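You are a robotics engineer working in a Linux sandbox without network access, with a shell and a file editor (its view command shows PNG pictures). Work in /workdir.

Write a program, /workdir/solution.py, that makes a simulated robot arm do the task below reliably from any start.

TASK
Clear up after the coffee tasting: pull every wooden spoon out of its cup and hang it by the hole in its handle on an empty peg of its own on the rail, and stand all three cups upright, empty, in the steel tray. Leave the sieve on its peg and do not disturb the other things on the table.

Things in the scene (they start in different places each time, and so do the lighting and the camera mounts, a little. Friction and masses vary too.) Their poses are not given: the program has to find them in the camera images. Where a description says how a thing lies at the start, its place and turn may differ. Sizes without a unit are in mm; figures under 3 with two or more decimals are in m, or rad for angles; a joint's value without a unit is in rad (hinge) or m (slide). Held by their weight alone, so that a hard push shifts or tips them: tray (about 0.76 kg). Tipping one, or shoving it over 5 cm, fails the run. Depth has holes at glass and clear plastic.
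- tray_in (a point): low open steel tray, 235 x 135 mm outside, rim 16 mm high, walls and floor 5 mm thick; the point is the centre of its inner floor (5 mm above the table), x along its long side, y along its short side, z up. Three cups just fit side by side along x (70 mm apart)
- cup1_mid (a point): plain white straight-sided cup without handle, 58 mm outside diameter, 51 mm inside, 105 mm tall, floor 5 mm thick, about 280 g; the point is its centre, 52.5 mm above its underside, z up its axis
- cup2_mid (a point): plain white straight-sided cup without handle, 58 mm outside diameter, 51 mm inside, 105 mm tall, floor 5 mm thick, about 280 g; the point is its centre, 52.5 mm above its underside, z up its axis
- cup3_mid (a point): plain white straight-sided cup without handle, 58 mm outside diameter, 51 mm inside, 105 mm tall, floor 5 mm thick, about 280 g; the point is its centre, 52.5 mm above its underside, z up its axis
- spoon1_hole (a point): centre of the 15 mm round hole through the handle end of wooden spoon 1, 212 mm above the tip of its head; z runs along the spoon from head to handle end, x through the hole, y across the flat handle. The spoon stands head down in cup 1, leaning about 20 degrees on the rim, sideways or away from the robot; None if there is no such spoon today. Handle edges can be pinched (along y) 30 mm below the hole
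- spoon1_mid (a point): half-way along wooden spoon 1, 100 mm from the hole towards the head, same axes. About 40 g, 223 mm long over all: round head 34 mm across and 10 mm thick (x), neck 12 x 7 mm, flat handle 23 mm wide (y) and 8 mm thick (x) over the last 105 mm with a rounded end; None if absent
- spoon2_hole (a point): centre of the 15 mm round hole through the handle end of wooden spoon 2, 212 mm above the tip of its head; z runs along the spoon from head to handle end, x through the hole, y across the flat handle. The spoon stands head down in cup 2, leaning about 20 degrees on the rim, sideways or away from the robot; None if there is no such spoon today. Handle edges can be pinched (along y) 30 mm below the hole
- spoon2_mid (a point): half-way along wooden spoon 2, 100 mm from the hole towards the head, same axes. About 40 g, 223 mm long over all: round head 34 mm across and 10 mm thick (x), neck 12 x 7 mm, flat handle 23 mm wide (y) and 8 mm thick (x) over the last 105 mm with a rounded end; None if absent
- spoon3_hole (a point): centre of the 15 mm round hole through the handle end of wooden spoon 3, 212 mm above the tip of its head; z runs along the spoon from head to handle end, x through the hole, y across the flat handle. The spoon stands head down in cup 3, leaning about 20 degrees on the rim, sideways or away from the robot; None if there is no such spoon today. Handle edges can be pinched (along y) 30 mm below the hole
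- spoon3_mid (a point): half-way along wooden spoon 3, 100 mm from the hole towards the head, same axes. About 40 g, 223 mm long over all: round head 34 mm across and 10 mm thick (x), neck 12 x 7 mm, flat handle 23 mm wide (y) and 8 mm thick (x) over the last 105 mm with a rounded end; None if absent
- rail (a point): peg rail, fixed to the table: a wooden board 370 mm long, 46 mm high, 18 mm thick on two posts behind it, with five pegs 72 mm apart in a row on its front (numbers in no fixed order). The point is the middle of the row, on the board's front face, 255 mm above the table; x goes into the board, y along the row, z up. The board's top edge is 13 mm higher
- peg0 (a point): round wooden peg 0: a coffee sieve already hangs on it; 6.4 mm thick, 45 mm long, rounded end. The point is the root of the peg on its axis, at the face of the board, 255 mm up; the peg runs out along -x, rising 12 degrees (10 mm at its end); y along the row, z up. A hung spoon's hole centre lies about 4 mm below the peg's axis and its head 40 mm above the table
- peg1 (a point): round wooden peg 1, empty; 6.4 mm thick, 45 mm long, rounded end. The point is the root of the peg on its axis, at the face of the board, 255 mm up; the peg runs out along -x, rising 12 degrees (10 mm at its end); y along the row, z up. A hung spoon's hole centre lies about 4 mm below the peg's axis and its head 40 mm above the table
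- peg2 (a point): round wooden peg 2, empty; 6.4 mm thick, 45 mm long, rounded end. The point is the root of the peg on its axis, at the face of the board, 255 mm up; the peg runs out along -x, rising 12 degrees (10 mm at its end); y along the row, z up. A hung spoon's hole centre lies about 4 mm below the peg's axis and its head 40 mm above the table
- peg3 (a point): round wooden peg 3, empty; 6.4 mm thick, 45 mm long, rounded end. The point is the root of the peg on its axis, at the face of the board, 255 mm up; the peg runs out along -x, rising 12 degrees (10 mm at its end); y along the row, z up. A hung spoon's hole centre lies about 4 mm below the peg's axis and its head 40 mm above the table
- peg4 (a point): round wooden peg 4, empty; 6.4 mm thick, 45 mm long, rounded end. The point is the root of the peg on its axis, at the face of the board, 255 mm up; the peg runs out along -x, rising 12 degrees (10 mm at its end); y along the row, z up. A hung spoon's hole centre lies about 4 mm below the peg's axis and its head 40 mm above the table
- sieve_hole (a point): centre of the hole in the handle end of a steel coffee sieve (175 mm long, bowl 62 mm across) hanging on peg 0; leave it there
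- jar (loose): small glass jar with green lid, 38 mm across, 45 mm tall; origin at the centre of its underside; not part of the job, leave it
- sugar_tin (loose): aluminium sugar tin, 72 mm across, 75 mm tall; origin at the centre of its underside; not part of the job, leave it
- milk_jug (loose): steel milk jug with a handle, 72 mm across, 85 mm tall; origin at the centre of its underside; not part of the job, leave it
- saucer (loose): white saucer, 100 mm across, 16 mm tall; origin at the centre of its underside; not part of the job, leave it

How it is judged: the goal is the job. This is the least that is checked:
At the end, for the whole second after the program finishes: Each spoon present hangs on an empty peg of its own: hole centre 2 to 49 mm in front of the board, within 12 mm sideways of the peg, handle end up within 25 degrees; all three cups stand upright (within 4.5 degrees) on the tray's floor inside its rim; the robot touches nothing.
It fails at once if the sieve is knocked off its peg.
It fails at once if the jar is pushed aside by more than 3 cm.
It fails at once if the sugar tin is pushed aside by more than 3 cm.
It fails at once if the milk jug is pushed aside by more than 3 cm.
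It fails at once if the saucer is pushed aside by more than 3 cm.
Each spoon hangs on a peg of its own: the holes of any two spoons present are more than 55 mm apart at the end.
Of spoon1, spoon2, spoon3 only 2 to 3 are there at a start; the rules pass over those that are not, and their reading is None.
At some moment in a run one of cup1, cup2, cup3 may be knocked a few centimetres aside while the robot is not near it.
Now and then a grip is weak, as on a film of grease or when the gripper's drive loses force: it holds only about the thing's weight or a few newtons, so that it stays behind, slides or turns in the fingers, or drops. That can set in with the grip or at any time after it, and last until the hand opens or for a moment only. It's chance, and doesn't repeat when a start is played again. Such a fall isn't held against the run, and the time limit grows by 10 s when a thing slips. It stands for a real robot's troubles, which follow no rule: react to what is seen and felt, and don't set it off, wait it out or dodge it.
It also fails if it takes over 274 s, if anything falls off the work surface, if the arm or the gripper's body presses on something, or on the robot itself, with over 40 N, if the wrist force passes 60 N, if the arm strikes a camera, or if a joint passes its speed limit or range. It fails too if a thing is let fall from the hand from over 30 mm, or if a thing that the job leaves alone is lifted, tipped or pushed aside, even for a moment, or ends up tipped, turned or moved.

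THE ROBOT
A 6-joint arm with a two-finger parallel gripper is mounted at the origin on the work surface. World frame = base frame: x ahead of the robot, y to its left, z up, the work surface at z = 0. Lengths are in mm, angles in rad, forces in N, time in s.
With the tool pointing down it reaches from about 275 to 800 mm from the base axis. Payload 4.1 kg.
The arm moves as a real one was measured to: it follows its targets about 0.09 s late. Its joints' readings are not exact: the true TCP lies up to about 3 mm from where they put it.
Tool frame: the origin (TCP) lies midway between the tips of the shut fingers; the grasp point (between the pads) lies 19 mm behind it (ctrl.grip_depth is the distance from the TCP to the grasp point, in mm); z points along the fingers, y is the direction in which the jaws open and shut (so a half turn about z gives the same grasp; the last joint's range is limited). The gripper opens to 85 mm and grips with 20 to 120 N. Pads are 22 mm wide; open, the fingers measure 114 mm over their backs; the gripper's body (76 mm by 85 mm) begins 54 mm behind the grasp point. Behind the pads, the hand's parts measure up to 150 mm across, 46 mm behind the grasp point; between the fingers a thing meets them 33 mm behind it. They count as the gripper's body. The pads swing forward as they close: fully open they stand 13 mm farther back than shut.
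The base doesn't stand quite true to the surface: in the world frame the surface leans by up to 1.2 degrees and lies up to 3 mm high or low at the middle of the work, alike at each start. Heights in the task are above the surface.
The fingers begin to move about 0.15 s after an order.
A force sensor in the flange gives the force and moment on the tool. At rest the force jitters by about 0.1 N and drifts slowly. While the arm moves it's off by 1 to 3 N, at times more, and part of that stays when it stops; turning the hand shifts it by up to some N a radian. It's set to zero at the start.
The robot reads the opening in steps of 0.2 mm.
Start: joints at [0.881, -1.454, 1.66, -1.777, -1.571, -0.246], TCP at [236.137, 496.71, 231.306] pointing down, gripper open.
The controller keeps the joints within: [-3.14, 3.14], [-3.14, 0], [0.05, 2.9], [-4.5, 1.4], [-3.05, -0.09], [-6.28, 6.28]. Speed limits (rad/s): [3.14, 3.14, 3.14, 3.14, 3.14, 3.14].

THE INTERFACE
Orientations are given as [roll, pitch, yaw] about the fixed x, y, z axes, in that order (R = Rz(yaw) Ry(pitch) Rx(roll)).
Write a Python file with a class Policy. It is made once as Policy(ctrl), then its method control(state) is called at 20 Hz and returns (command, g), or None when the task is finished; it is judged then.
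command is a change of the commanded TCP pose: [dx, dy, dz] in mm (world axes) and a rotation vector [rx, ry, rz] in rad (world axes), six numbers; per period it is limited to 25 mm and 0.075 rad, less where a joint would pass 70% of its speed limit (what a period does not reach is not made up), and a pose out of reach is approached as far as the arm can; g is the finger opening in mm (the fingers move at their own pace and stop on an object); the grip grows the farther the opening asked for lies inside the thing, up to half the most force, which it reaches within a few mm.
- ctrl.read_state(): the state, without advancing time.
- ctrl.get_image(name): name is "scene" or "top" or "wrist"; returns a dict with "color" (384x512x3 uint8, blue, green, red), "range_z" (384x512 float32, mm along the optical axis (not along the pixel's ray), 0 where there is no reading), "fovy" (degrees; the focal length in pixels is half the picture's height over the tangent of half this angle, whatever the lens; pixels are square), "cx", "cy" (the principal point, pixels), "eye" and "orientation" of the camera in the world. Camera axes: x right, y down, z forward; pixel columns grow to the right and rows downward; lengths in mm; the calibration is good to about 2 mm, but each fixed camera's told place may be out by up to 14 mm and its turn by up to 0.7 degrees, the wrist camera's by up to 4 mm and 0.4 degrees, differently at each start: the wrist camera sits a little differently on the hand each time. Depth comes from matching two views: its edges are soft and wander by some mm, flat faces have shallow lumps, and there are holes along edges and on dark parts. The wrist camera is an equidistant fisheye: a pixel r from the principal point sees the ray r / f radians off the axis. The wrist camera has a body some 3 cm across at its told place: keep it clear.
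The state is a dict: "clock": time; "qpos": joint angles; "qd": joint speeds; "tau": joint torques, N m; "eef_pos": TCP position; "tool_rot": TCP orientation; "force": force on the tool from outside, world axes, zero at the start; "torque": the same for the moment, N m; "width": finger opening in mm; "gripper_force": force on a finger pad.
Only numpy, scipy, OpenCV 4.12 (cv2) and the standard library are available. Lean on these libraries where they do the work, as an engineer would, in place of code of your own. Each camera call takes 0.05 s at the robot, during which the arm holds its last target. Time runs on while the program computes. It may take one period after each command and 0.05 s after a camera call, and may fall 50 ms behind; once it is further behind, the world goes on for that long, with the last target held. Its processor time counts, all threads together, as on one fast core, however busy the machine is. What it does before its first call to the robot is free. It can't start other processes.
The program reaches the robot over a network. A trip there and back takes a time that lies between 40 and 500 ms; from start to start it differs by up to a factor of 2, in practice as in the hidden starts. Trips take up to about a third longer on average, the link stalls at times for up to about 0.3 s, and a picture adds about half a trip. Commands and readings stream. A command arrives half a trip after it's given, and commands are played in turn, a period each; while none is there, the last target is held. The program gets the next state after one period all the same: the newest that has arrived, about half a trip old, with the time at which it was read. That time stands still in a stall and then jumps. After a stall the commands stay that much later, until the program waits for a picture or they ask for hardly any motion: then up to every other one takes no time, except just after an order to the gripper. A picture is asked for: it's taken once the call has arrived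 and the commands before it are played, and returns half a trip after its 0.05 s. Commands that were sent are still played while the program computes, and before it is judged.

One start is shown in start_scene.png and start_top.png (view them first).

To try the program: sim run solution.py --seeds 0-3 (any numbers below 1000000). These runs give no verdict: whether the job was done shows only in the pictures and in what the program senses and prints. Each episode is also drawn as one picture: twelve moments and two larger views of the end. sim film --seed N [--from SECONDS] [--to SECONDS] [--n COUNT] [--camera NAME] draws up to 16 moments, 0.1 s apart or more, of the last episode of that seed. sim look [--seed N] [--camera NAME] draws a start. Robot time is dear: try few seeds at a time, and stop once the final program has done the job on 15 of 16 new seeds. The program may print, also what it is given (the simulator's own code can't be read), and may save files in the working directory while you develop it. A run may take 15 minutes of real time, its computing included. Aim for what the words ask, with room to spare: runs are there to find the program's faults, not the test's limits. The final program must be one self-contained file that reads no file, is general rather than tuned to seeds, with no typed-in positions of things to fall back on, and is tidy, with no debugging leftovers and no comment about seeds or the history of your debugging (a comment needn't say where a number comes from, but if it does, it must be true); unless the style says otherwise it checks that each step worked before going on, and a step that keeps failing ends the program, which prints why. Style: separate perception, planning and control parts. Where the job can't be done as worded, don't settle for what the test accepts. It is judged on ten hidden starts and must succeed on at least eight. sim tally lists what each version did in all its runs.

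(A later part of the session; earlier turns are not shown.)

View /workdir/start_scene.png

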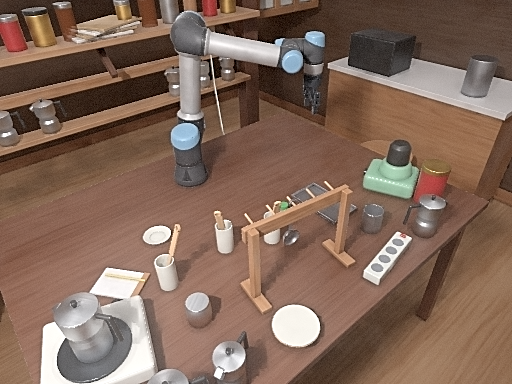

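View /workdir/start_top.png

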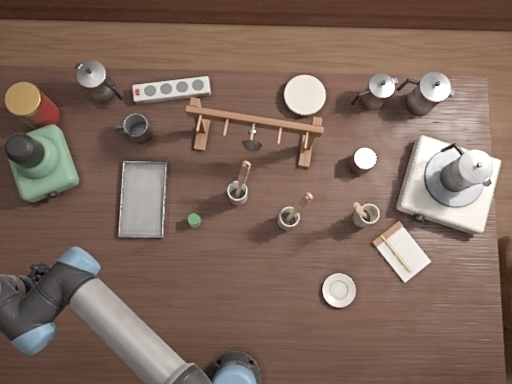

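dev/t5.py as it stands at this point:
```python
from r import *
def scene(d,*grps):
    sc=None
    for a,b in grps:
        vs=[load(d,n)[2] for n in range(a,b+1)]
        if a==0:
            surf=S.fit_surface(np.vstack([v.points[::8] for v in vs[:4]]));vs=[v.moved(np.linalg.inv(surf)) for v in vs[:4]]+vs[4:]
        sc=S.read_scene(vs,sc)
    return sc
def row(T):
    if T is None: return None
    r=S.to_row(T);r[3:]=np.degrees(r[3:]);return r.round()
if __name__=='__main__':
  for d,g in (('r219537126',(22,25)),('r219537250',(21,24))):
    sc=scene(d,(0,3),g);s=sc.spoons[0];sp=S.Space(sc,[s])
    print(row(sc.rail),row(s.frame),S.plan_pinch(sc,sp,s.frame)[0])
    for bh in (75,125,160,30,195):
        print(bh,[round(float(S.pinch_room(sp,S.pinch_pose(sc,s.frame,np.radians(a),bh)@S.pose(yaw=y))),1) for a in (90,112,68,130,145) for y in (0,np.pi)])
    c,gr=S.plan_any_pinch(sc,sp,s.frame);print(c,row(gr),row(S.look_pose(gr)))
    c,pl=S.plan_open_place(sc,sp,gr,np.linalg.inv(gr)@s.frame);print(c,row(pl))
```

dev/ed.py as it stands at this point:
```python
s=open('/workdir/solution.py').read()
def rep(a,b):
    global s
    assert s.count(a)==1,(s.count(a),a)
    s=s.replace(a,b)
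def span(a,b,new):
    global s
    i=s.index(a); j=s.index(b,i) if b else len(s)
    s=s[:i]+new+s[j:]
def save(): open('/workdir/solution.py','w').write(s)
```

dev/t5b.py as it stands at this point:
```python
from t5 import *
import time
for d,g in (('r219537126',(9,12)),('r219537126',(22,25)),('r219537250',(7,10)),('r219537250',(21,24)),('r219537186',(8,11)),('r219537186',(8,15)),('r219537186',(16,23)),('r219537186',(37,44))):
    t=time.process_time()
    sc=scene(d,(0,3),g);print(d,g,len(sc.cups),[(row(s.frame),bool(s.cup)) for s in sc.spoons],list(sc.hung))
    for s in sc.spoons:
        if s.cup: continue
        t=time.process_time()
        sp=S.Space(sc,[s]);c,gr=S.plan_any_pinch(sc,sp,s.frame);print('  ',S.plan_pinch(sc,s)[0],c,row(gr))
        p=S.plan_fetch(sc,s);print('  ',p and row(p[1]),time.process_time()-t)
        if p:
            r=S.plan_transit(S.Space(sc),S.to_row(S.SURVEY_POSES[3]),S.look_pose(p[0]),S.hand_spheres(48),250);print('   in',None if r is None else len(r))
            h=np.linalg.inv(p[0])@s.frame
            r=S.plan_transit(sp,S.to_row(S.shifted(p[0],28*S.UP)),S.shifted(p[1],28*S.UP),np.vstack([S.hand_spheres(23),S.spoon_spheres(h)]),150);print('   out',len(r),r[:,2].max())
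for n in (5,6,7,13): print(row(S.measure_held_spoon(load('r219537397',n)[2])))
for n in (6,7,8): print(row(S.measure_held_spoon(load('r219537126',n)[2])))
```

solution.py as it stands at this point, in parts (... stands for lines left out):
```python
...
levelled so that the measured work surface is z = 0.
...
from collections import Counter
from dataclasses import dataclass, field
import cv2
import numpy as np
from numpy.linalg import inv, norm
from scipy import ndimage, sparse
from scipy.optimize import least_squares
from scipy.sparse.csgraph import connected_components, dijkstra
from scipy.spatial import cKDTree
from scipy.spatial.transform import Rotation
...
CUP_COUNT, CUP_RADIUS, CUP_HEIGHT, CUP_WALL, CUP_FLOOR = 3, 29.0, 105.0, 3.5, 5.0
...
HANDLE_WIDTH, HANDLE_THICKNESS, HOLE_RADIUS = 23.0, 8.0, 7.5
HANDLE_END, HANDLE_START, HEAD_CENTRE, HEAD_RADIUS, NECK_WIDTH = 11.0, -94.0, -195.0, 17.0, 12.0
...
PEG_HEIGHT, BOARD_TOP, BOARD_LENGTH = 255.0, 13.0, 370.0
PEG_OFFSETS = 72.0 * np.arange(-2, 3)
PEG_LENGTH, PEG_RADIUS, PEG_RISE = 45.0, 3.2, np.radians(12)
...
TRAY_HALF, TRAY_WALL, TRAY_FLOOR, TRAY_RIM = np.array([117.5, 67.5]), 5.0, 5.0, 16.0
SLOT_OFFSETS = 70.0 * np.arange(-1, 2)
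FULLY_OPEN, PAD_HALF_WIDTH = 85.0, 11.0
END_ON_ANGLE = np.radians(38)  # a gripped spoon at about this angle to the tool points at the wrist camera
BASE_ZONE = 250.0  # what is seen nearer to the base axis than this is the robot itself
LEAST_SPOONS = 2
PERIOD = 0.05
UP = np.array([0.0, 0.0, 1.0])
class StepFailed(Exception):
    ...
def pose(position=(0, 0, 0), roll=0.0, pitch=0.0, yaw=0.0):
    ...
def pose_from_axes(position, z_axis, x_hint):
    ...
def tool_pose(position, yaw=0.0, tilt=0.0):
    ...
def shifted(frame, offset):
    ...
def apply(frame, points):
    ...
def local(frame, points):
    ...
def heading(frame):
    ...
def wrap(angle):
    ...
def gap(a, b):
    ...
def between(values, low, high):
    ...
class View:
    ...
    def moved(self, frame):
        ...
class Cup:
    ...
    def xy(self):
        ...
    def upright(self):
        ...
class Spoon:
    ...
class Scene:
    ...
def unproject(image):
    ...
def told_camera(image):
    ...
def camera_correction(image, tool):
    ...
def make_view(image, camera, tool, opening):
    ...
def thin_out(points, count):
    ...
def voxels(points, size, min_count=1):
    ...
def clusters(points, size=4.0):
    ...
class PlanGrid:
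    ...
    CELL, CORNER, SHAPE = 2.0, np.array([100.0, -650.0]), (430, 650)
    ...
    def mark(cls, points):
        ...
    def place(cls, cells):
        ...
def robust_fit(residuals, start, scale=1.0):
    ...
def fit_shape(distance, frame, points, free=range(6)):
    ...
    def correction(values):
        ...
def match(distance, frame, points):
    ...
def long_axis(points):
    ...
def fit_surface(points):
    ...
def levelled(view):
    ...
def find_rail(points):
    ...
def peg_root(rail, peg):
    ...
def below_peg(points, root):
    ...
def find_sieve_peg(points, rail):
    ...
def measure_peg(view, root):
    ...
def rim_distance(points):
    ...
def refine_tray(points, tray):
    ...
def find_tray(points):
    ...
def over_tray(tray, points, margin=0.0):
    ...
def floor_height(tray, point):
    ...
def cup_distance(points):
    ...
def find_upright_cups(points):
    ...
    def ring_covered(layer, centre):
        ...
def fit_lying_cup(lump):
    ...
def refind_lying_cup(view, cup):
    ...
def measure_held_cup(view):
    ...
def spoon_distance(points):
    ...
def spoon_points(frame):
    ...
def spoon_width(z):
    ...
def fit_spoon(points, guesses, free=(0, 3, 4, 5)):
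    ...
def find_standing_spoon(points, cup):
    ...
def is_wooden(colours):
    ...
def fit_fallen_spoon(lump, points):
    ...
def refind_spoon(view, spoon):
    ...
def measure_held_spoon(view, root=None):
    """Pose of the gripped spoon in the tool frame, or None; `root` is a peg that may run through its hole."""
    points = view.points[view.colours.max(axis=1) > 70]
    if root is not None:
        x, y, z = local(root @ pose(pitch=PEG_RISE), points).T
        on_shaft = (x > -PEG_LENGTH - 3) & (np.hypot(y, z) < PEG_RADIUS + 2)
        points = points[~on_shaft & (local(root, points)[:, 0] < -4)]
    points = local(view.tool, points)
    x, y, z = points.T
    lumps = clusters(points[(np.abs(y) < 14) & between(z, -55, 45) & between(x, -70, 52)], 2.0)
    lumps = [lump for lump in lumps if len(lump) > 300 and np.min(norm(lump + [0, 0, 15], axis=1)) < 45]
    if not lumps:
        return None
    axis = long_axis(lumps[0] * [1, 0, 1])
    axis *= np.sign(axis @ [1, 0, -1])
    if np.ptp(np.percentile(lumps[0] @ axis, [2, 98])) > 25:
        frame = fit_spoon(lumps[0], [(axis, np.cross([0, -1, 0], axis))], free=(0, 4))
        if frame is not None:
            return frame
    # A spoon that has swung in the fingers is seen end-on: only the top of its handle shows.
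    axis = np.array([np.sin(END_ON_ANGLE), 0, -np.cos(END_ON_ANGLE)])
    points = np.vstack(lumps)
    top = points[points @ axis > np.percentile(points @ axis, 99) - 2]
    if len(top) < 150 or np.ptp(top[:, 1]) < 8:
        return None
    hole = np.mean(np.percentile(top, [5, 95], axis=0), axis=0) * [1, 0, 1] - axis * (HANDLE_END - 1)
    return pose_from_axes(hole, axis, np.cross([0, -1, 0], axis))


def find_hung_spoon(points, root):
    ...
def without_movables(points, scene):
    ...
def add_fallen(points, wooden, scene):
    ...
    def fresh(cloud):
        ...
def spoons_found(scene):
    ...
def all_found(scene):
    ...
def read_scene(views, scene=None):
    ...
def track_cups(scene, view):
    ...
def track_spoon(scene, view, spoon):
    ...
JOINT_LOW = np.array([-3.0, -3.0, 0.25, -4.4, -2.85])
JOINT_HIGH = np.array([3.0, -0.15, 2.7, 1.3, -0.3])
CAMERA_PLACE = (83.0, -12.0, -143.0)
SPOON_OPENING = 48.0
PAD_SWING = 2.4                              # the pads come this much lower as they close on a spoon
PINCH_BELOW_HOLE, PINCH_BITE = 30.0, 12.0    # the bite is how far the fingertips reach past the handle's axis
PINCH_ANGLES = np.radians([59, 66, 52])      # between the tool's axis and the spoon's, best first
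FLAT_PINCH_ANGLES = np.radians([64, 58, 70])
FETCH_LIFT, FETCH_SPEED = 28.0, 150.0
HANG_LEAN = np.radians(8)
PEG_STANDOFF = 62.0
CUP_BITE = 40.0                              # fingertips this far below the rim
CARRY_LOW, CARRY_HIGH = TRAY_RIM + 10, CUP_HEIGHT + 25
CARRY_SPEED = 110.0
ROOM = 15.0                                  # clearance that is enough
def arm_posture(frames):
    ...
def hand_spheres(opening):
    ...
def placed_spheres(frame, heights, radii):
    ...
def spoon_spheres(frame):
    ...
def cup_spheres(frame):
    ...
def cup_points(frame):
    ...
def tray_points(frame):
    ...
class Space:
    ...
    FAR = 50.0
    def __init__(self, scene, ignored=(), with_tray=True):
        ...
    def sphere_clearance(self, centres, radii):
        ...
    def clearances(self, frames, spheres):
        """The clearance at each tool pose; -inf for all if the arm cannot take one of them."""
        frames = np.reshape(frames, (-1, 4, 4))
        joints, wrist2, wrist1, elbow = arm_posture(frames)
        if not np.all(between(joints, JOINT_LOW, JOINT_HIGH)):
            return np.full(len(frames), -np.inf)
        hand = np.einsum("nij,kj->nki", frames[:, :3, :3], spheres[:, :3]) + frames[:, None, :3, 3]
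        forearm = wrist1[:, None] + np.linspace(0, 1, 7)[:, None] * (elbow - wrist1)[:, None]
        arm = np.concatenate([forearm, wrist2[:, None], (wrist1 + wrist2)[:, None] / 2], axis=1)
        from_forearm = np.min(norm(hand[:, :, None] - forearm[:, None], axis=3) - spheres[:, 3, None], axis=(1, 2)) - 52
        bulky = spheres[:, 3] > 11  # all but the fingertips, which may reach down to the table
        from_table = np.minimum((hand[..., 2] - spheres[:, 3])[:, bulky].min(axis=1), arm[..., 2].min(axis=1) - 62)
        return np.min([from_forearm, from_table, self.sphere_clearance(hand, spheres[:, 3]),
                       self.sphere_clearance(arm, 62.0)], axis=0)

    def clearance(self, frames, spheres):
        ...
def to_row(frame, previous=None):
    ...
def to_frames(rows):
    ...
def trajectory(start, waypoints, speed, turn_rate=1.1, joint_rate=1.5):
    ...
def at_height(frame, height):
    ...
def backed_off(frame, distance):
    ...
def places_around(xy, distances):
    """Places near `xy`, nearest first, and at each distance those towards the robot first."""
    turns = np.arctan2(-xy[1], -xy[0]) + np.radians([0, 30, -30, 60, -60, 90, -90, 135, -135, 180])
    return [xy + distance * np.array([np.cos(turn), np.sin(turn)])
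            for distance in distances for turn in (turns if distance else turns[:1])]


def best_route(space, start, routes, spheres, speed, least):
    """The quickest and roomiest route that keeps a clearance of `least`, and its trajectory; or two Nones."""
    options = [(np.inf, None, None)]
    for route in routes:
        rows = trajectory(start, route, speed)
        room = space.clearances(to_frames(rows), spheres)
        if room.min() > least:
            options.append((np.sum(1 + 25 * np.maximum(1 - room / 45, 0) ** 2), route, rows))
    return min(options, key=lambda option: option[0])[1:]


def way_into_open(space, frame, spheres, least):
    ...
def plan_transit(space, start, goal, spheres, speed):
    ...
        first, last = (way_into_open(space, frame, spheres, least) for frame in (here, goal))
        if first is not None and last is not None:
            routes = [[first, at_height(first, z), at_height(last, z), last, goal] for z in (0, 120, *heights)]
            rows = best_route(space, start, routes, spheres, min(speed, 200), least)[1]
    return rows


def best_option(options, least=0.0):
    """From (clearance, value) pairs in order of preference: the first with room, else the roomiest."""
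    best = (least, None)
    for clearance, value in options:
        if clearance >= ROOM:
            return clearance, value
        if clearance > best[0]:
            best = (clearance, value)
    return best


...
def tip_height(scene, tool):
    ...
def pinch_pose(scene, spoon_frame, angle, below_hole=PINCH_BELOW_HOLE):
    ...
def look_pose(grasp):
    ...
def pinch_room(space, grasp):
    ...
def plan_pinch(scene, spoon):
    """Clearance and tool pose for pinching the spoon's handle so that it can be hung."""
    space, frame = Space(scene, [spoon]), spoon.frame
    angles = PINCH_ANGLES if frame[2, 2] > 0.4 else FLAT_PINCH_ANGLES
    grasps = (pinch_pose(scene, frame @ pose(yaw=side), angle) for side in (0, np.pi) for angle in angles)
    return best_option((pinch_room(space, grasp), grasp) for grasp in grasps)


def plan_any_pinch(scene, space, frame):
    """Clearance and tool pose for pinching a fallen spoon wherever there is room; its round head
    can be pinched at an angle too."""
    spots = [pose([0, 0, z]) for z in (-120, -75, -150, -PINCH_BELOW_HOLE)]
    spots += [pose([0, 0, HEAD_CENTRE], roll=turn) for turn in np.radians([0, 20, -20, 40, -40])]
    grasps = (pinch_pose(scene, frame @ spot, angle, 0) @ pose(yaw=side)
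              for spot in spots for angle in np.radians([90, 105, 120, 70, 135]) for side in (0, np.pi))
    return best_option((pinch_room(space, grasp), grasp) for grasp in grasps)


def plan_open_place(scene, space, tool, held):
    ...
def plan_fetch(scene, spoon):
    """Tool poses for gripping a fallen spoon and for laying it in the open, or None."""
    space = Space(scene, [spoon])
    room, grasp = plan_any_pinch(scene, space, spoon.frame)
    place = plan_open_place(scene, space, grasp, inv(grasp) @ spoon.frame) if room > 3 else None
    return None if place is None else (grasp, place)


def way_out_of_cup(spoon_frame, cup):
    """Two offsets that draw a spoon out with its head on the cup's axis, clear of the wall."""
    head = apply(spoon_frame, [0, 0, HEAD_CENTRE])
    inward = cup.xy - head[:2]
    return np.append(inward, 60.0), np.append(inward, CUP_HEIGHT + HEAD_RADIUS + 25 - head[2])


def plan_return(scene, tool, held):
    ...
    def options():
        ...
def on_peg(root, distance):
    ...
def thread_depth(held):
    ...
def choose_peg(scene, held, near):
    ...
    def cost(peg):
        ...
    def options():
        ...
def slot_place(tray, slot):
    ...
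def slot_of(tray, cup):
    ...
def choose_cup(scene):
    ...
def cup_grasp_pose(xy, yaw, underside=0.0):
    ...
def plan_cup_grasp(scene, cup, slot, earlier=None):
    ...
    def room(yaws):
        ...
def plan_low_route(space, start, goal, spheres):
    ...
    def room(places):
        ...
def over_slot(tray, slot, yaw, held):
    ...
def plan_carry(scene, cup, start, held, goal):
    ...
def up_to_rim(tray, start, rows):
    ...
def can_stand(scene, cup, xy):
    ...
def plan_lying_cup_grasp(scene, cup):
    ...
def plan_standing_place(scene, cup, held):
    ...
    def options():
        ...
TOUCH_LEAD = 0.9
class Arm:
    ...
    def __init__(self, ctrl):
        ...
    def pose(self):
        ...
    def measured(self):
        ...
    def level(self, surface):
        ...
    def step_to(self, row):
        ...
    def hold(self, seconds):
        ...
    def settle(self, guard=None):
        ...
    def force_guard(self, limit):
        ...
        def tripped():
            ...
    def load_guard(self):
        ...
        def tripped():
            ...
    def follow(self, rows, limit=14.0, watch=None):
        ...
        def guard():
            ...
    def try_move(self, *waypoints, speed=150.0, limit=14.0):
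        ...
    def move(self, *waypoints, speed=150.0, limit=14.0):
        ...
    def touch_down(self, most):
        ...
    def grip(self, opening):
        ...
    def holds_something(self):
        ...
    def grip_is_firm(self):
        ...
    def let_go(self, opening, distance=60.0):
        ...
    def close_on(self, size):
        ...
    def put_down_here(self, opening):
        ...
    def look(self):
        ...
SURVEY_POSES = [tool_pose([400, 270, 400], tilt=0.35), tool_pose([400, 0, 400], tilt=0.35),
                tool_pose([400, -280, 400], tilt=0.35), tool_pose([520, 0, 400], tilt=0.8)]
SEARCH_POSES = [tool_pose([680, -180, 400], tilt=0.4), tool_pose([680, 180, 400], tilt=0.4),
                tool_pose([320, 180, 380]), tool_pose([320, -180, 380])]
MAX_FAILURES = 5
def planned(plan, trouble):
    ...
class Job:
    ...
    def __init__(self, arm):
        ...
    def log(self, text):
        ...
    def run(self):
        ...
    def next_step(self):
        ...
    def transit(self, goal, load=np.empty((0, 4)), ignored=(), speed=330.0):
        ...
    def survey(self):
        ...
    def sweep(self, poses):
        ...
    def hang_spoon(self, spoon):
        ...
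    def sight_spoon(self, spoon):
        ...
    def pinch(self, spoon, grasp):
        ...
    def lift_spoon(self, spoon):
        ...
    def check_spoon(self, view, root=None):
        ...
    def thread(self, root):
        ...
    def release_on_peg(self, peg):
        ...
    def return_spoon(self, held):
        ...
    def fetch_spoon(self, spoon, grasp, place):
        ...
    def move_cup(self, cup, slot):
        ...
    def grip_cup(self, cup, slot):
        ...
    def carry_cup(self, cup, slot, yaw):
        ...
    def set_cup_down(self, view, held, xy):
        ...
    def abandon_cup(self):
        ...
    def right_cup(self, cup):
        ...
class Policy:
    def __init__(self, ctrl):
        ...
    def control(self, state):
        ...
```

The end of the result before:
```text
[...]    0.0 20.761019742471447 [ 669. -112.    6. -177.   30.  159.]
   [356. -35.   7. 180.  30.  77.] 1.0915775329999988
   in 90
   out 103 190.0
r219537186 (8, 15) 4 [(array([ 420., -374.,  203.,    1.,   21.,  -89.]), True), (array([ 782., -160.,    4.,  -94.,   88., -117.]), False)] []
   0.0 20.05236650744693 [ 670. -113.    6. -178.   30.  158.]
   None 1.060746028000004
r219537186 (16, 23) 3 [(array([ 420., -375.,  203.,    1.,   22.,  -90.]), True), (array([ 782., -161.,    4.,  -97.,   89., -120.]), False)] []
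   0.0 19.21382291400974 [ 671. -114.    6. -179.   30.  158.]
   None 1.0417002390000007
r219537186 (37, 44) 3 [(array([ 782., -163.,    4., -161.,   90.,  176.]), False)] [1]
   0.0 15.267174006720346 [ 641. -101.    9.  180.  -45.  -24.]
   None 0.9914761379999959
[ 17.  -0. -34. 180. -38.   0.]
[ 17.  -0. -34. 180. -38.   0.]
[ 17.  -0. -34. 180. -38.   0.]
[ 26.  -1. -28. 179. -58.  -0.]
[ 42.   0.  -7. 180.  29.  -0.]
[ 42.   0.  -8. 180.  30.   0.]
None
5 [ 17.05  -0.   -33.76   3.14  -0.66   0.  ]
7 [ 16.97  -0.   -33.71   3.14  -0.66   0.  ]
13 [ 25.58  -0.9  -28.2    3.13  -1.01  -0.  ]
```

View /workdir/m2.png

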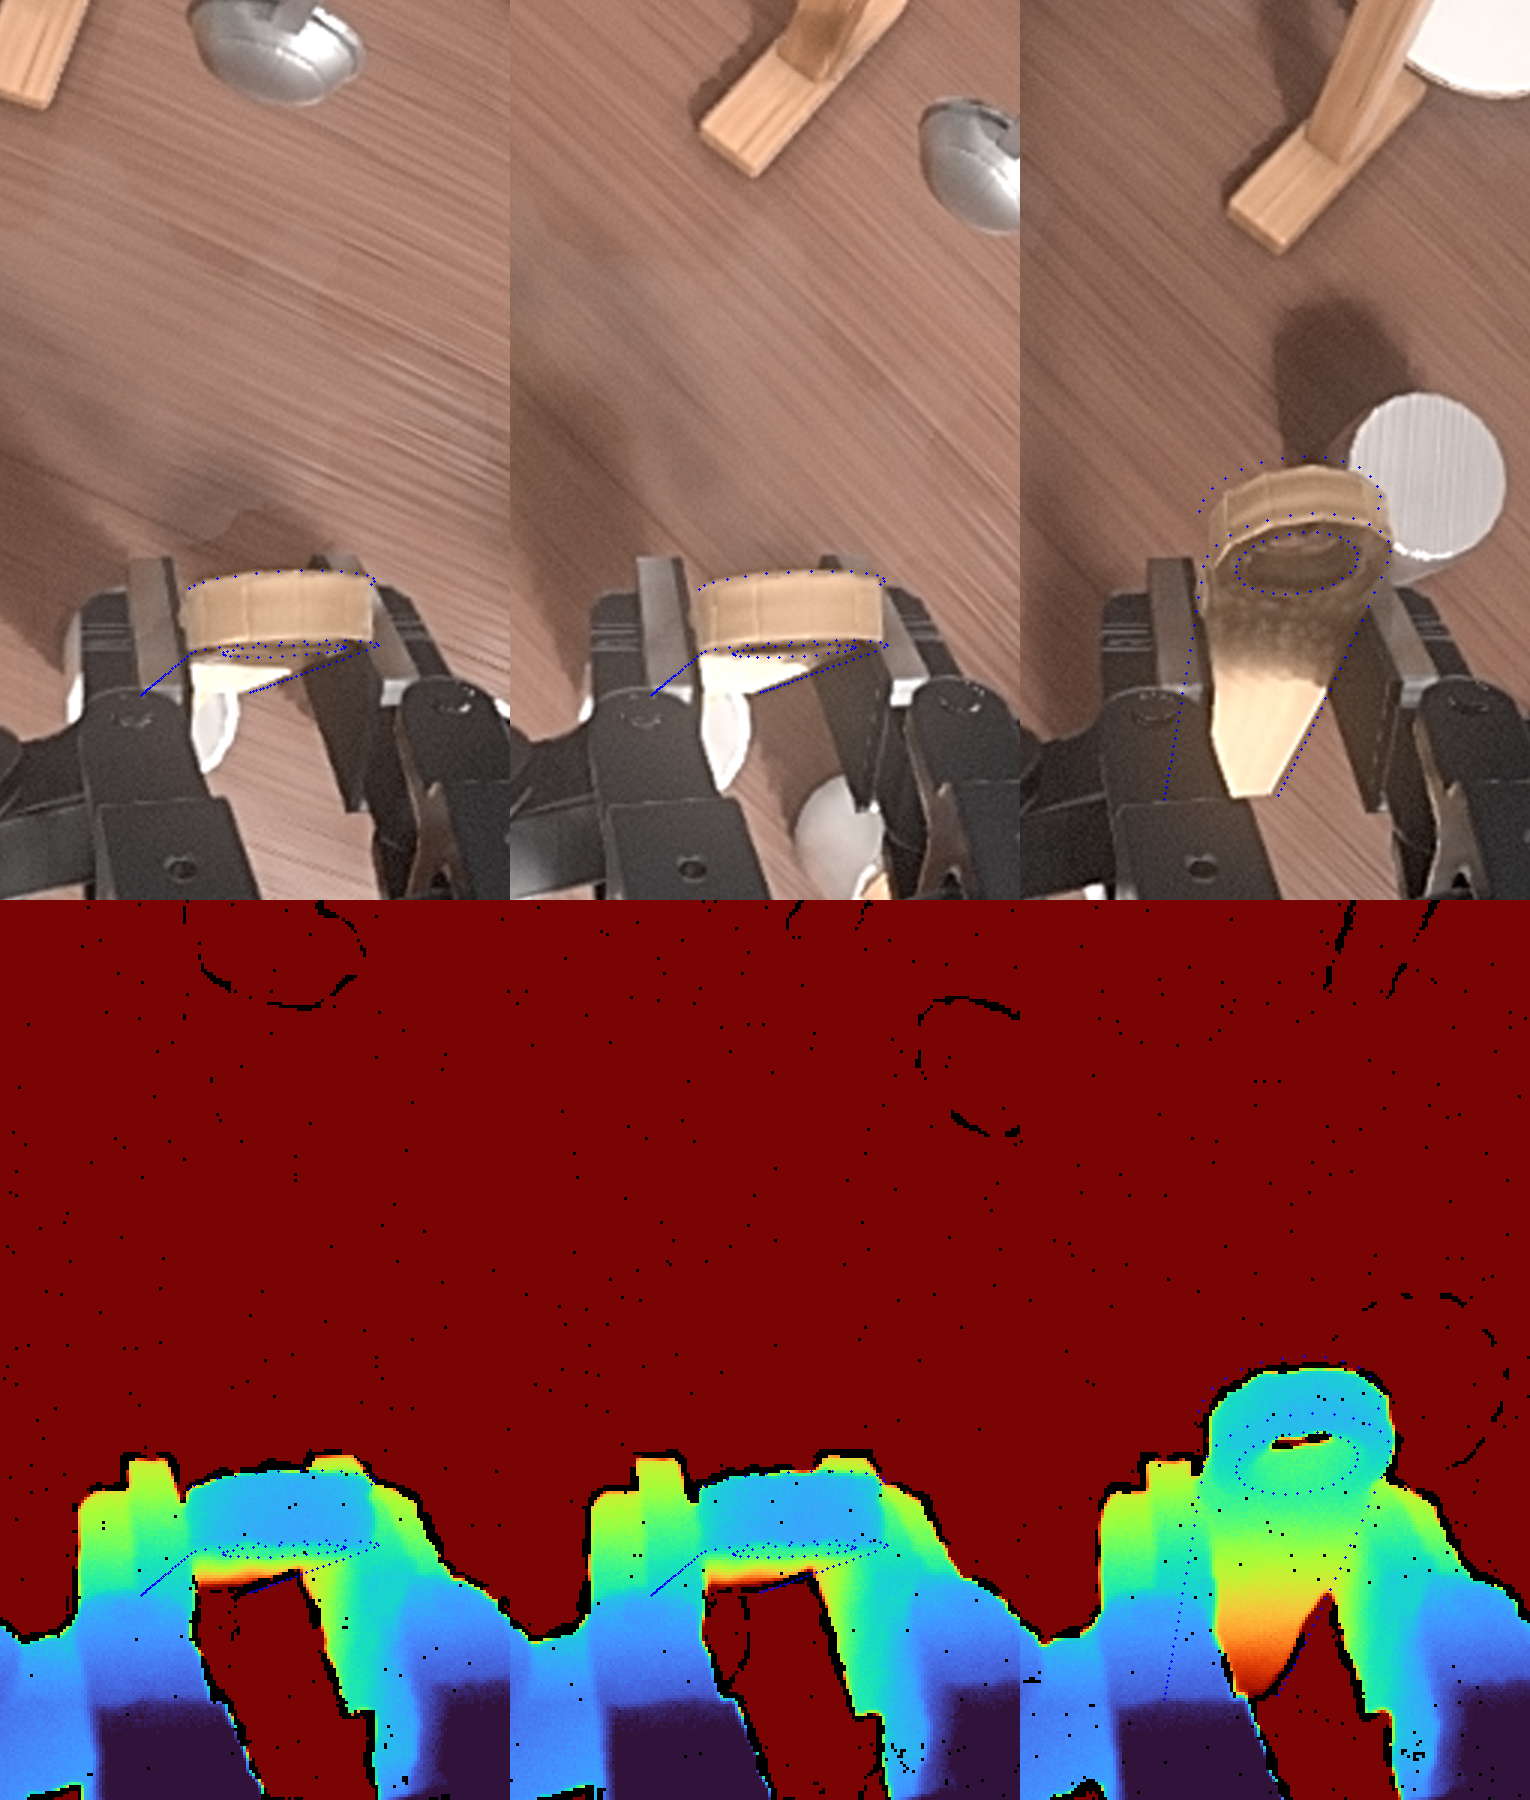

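```bash
cd /workdir/dev; cat > t5c.py <<'E'
from t5 import *
o=[]
pt=S.plan_transit
def tr(space,start,goal,spheres,speed):
    r=pt(space,start,goal,spheres,speed);here=S.to_frames(start[None])[0]
    c=space.clearances([here,goal],spheres);least=max(min(6,c.min()-4),-30)
    f,l=(S.way_into_open(space,x,spheres,least) for x in (here,goal))
    print('    transit',row(goal),c,r is not None,row(f),row(l))
    if r is None and f is not None and l is not None:
        for z in (190,330,450):
            rows=S.trajectory(start,[f,S.at_height(f,z),S.at_height(l,z),l,goal],150);cc=space.clearances(S.to_frames(rows),spheres);print('       ',z,cc.min(),rows[cc.argmin()],np.nanmax(S.arm_posture(S.to_frames(rows))[0],axis=0))
    return r
S.plan_transit=tr
for d,g in (('r219537126',(9,12)),('r219537186',(16,23)),('r219537186',(37,44))):
    sc=scene(d,(0,3),g);print(d,g)
    F=sc.fixtures;o.append(scat(F[:,[1,0]]*[-1,1],cmap(F[None,:,2],0,300)[0],(-500,450,150,950),.8))
    for s in sc.spoons:
        if not s.cup: S.plan_fetch(sc,s)
cv2.imwrite('../m.png',tile(o,2))
E
python3 t5c.py
```

View /workdir/m.png

```text
r219537126 (9, 12)
    transit [ 329. -132.   38.  180.  -45.   81.] [17.31 18.  ] False None [ 329. -132.   38.  180.  -45.   81.]
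    transit [412.  30.  38. 180. -45.  81.] [17.31  4.7 ] False None [358.  56.  38. 180. -45.  81.]
r219537186 (16, 23)
    transit [355. -90.  35. 180.  30. -83.] [12.18 18.  ] False None [355. -90.  35. 180.  30. -83.]
r219537186 (37, 44)
    transit [ 358. -123.   37.  180.  -45.   96.] [ 1.98 18.  ] False None [ 358. -123.   37.  180.  -45.   96.]
```

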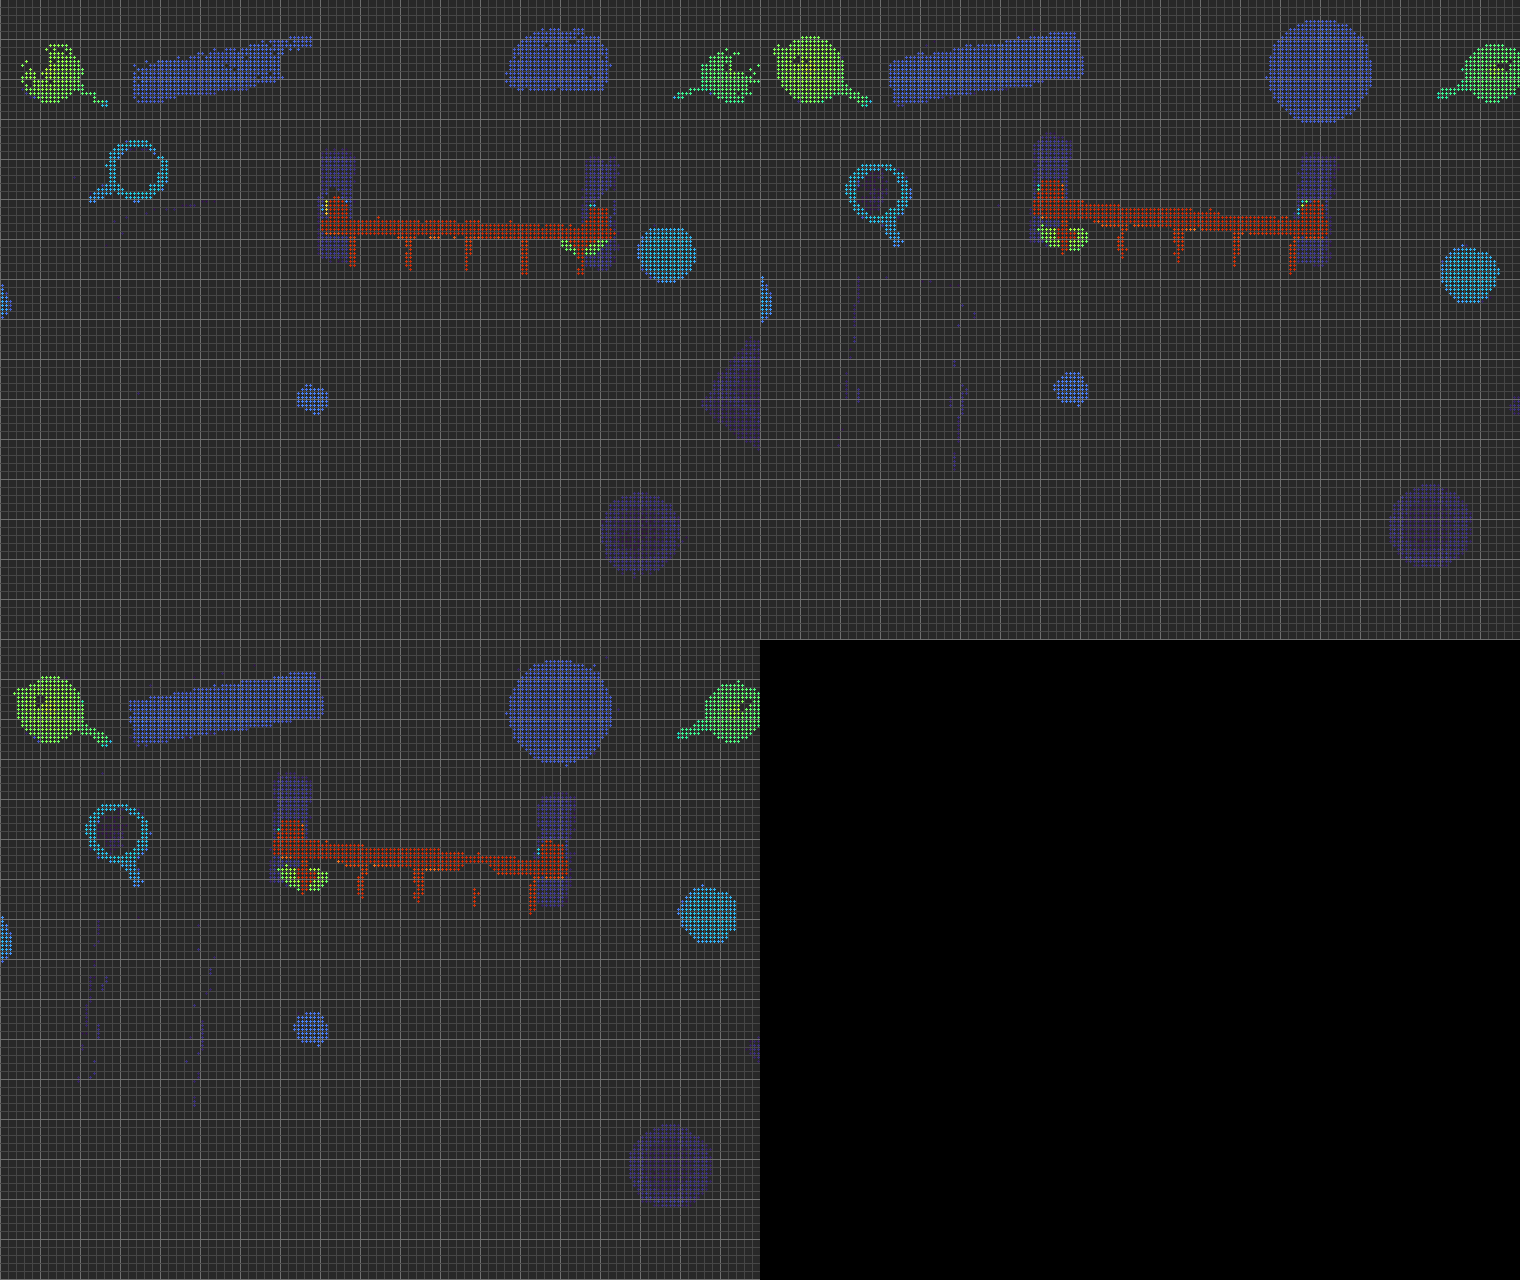

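```bash
cd /workdir/dev; python3 - <<'E'
from ed import *
rep('''        """The clearance at each tool pose; -inf for all if the arm cannot take one of them."""
        frames = np.reshape(frames, (-1, 4, 4))
        joints, wrist2, wrist1, elbow = arm_posture(frames)
        if not np.all(between(joints, JOINT_LOW, JOINT_HIGH)):
            return np.full(len(frames), -np.inf)
''','''        """The clearance at each tool pose; -inf where the arm cannot take it."""
        frames = np.reshape(frames, (-1, 4, 4))
        joints, wrist2, wrist1, elbow = map(np.nan_to_num, arm_posture(frames))
        in_range = np.where(between(joints, JOINT_LOW, JOINT_HIGH).all(axis=1), np.inf, -np.inf)
''')
rep("np.min([from_forearm,","np.min([in_range, from_forearm,")
span('def best_route','def best_option','''def search_route(space, start, goal, spheres, least):
    """Rows of a route that keeps a clearance of `least`, by RRT-Connect; None if none is found."""
    weights, spread = np.array([1, 1, 1, 200, 200, 200]), np.array([60, 60, 60, 0.05, 0.2, 0.35])
    rng = np.random.default_rng(0)

    def advance(a, b):
        """How far the straight way from a to b is clear, and whether that is all the way."""
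        rows = np.linspace(a, b, int(norm((b - a) * weights) / 10) + 2)
        blocked = space.clearances(to_frames(rows), spheres) < least
        return (rows[max(np.argmax(blocked) - 2, 0)], False) if blocked.any() else (b, True)

    def grow(tree, target):
        branch = tree[np.argmin(norm((np.array([branch[-1] for branch in tree]) - target) * weights, axis=1))]
        end, arrived = advance(branch[-1], target)
        if arrived or norm((end - branch[-1]) * weights) > 5:
            tree.append(branch + [end])
        return arrived

    trees = [[start]], [[goal]]
    for turn in range(400):
        tree, other = trees[turn % 2], trees[1 - turn % 2]
        grow(tree, tree[rng.integers(len(tree))][-1] + spread * (rng.normal(size=6) + [0, 0, 0.5, 0, 0, 0]))
        if grow(other, tree[-1][-1]):
            rest, route = trees[0][-1] + trees[1][-1][::-1], [start]
            while rest:
                last = next((k for k in range(len(rest))[::-1] if advance(route[-1], rest[k])[1]), 0)
                route, rest = route + [rest[last]], rest[last + 1:]
            return np.array(route[1:])
    return None


def plan_transit(space, start, goal, spheres, speed):
    """A trajectory to the goal: the quickest roomy one of straight and up-across-down, or, if those
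    are blocked, a searched one. None if there is none."""
    here = to_frames(start[None])[0]
    least = max(min(8, space.clearance([here, goal], spheres) - 2), -30)
    options = []
    for route in [[goal]] + [[at_height(here, z), at_height(goal, z), goal] for z in (190, 260, 330, 390, 450, 510)]:
        rows = trajectory(start, route, speed)
        room = space.clearances(to_frames(rows), spheres)
        if room.min() > least - 2:
            options.append((np.sum(1 + 25 * np.maximum(1 - room / 45, 0) ** 2), rows))
    if options:
        return min(options, key=lambda option: option[0])[1]
    route = search_route(space, start, to_row(goal, start), spheres, least)
    if route is None:
        return None
    return np.vstack([trajectory(a, to_frames(b[None]), min(speed, 150)) for a, b in zip([start, *route], route)])


''')
span('def plan_any_pinch','def way_out_of_cup','''def fetch_pinches(scene, space, frame):
    """The roomiest tool poses for pinching a fallen spoon anywhere; its round head can be pinched askew too."""
    spots = [(pose([0, 0, z]), 0) for z in (-120, -75, -150, -PINCH_BELOW_HOLE)]
    spots += [(pose([0, 0, HEAD_CENTRE], roll=turn), 6) for turn in np.radians([0, 20, -20, 40, -40])]
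    options = []
    for spot, drawback in spots:
        grasps = [pinch_pose(scene, frame @ spot, angle, 0) @ pose(yaw=side)
                  for angle in np.radians([90, 105, 120, 70, 135]) for side in (0, np.pi)]
        room, grasp = max(((pinch_room(space, grasp), grasp) for grasp in grasps), key=lambda option: option[0])
        if room > 4:
            options.append((min(room, 20) - drawback, grasp))
    return [grasp for _, grasp in sorted(options, key=lambda option: -option[0])]


def open_places(scene, space, frame):
    """Poses near `frame` in which a spoon could lie flat with room to pinch its handle."""
    middle, body, places = pose([0, 0, HANDLE_START]), spoon_spheres(np.eye(4)), []
    for xy in places_around((frame @ middle)[:2, 3], (70, 130, 190, 250, 310, 370)):
        for yaw in np.radians(np.arange(0, 360, 30)):
            flat = pose([*xy, HANDLE_THICKNESS / 2 + 1], pitch=np.pi / 2, yaw=yaw) @ inv(middle)
            centres = apply(flat, body[:, :3])
            if (between(norm(centres[:, :2], axis=1), BASE_ZONE + 30, 750).all() and not over_tray(scene.tray, centres).any()
                    and space.sphere_clearance(centres, body[:, 3]) > ROOM
                    and pinch_room(space, pinch_pose(scene, flat, FLAT_PINCH_ANGLES[0])) > ROOM):
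                places.append(flat)
    return sorted(places, key=lambda flat: np.dot(gap(frame @ middle, flat @ middle), (1, 80)))


def plan_fetch(scene, spoon):
    """Tool poses for gripping a fallen spoon and for laying it in the open, or None."""
    space = Space(scene, [spoon])
    grasps = fetch_pinches(scene, space, spoon.frame)
    places = open_places(scene, space, spoon.frame) if grasps else []
    for grasp in grasps[:4]:
        held = inv(grasp) @ spoon.frame
        spheres = np.vstack([hand_spheres(HANDLE_WIDTH), spoon_spheres(held)])
        place = best_option(((pinch_room(space, flat @ inv(held)), flat @ inv(held)) for flat in places), 5)[1]
        if place is not None:
            start, goal = (shifted(frame, FETCH_LIFT * UP) for frame in (grasp, place))
            if plan_transit(space, to_row(start), goal, spheres, FETCH_SPEED) is not None:
                return grasp, place
    return None


''')
rep('''        if frame is not None:
            return frame
    # A spoon''','''        if frame is not None and local(frame, [0, 0, -19])[2] < HANDLE_END + 5:
            return frame
    # A spoon''')
save()
E
sed -i 's/sp=S.Space(sc,\[s\]);c,gr=.*/sp=S.Space(sc,[s])/; s/p and row(p\[1\])/p and (row(p[0]),row(p[1]))/' t5b.py; python3 t5b.py
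```

```text
r219537126 (9, 12) 3 [(array([ 489., -124.,  204.,   -2.,   22.,   64.]), True), (array([ 439., -235.,  204.,    2.,   22.,   54.]), True), (array([ 754., -204.,    4.,  102.,   89.,   63.]), False)] []
   (array([ 634., -107.,    9., -179.,  -45.,  -40.]), array([ 289., -120.,   10.,  180.,  -45.,   60.])) 0.8392277979999996
   in 37
   out 104 182.31336831893557
r219537126 (22, 25) 3 [(array([ 753., -205.,    4.,  -93.,   87., -133.]), False)] [2, 3]
   (array([ 603.,  -79.,    6., -177.,   29.,  161.]), array([ 319.,   34.,    7., -180.,   30.,  110.])) 0.9759786540000004
   in 86
   out 121 312.17156098600174
r219537250 (7, 10) 3 [(array([ 453., -123.,  204.,    1.,   21.,   83.]), True), (array([ 454., -189.,  204.,   -5.,   22.,   33.]), True), (array([ 739.,  109.,    4.,  -98.,   90., -107.]), False)] []
   (array([ 663.,  121.,    6., -179.,   30.,  171.]), array([ 342.,   48.,    7., -180.,   30.,   90.])) 1.214881339999998
   in 87
   out 85 82.26439683454241
r219537250 (21, 24) 3 [(array([ 738.,  107.,    4.,  -97.,   89., -107.]), False)] [2, 3]
   (array([ 590.,  133.,    4., -179.,   15.,  170.]), array([ 543., -114.,    5.,  180.,   15.,   90.])) 0.5920719209999987
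   in 88
   out 43 32.6257092627728
r219537186 (8, 11) 3 [(array([ 419., -376.,  203.,    3.,   23.,  -96.]), True), (array([ 781., -159.,    4.,  -92.,   88., -115.]), False)] []
   (array([ 669., -112.,    6., -177.,   30.,  159.]), array([330., -31.,   7., 180.,  30.,  90.])) 0.6543722980000055
   in 83
   out 89 227.24907087921733
r219537186 (8, 15) 4 [(array([ 420., -374.,  203.,    1.,   21.,  -89.]), True), (array([ 782., -160.,    4.,  -94.,   88., -117.]), False)] []
   (array([ 670., -113.,    6., -178.,   30.,  158.]), array([331., -32.,   7., 180.,  30.,  90.])) 0.8236554109999972
   in 85
   out 112 312.6676939294963
r219537186 (16, 23) 3 [(array([ 420., -375.,  203.,    1.,   22.,  -90.]), True), (array([ 782., -161.,    4.,  -97.,   89., -120.]), False)] []
   (array([ 640., -101.,    9.,  178.,  -45.,  -22.]), array([ 332., -120.,    9.,  180.,  -45.,   90.])) 0.9158950949999962
   in 37
   out 124 259.5407805390651
r219537186 (37, 44) 3 [(array([ 782., -163.,    4., -161.,   90.,  176.]), False)] [1]
   (array([ 641., -101.,    9.,  180.,  -45.,  -24.]), array([ 332., -120.,    9.,  180.,  -45.,   90.])) 0.9033180919999992
   in 37
   out 131 201.3312859660023
[ 17.  -0. -34. 180. -38.   0.]
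[ 17.  -0. -34. 180. -38.   0.]
[ 17.  -0. -34. 180. -38.   0.]
[ 26.  -1. -28. 179. -58.  -0.]
None
None
None
```

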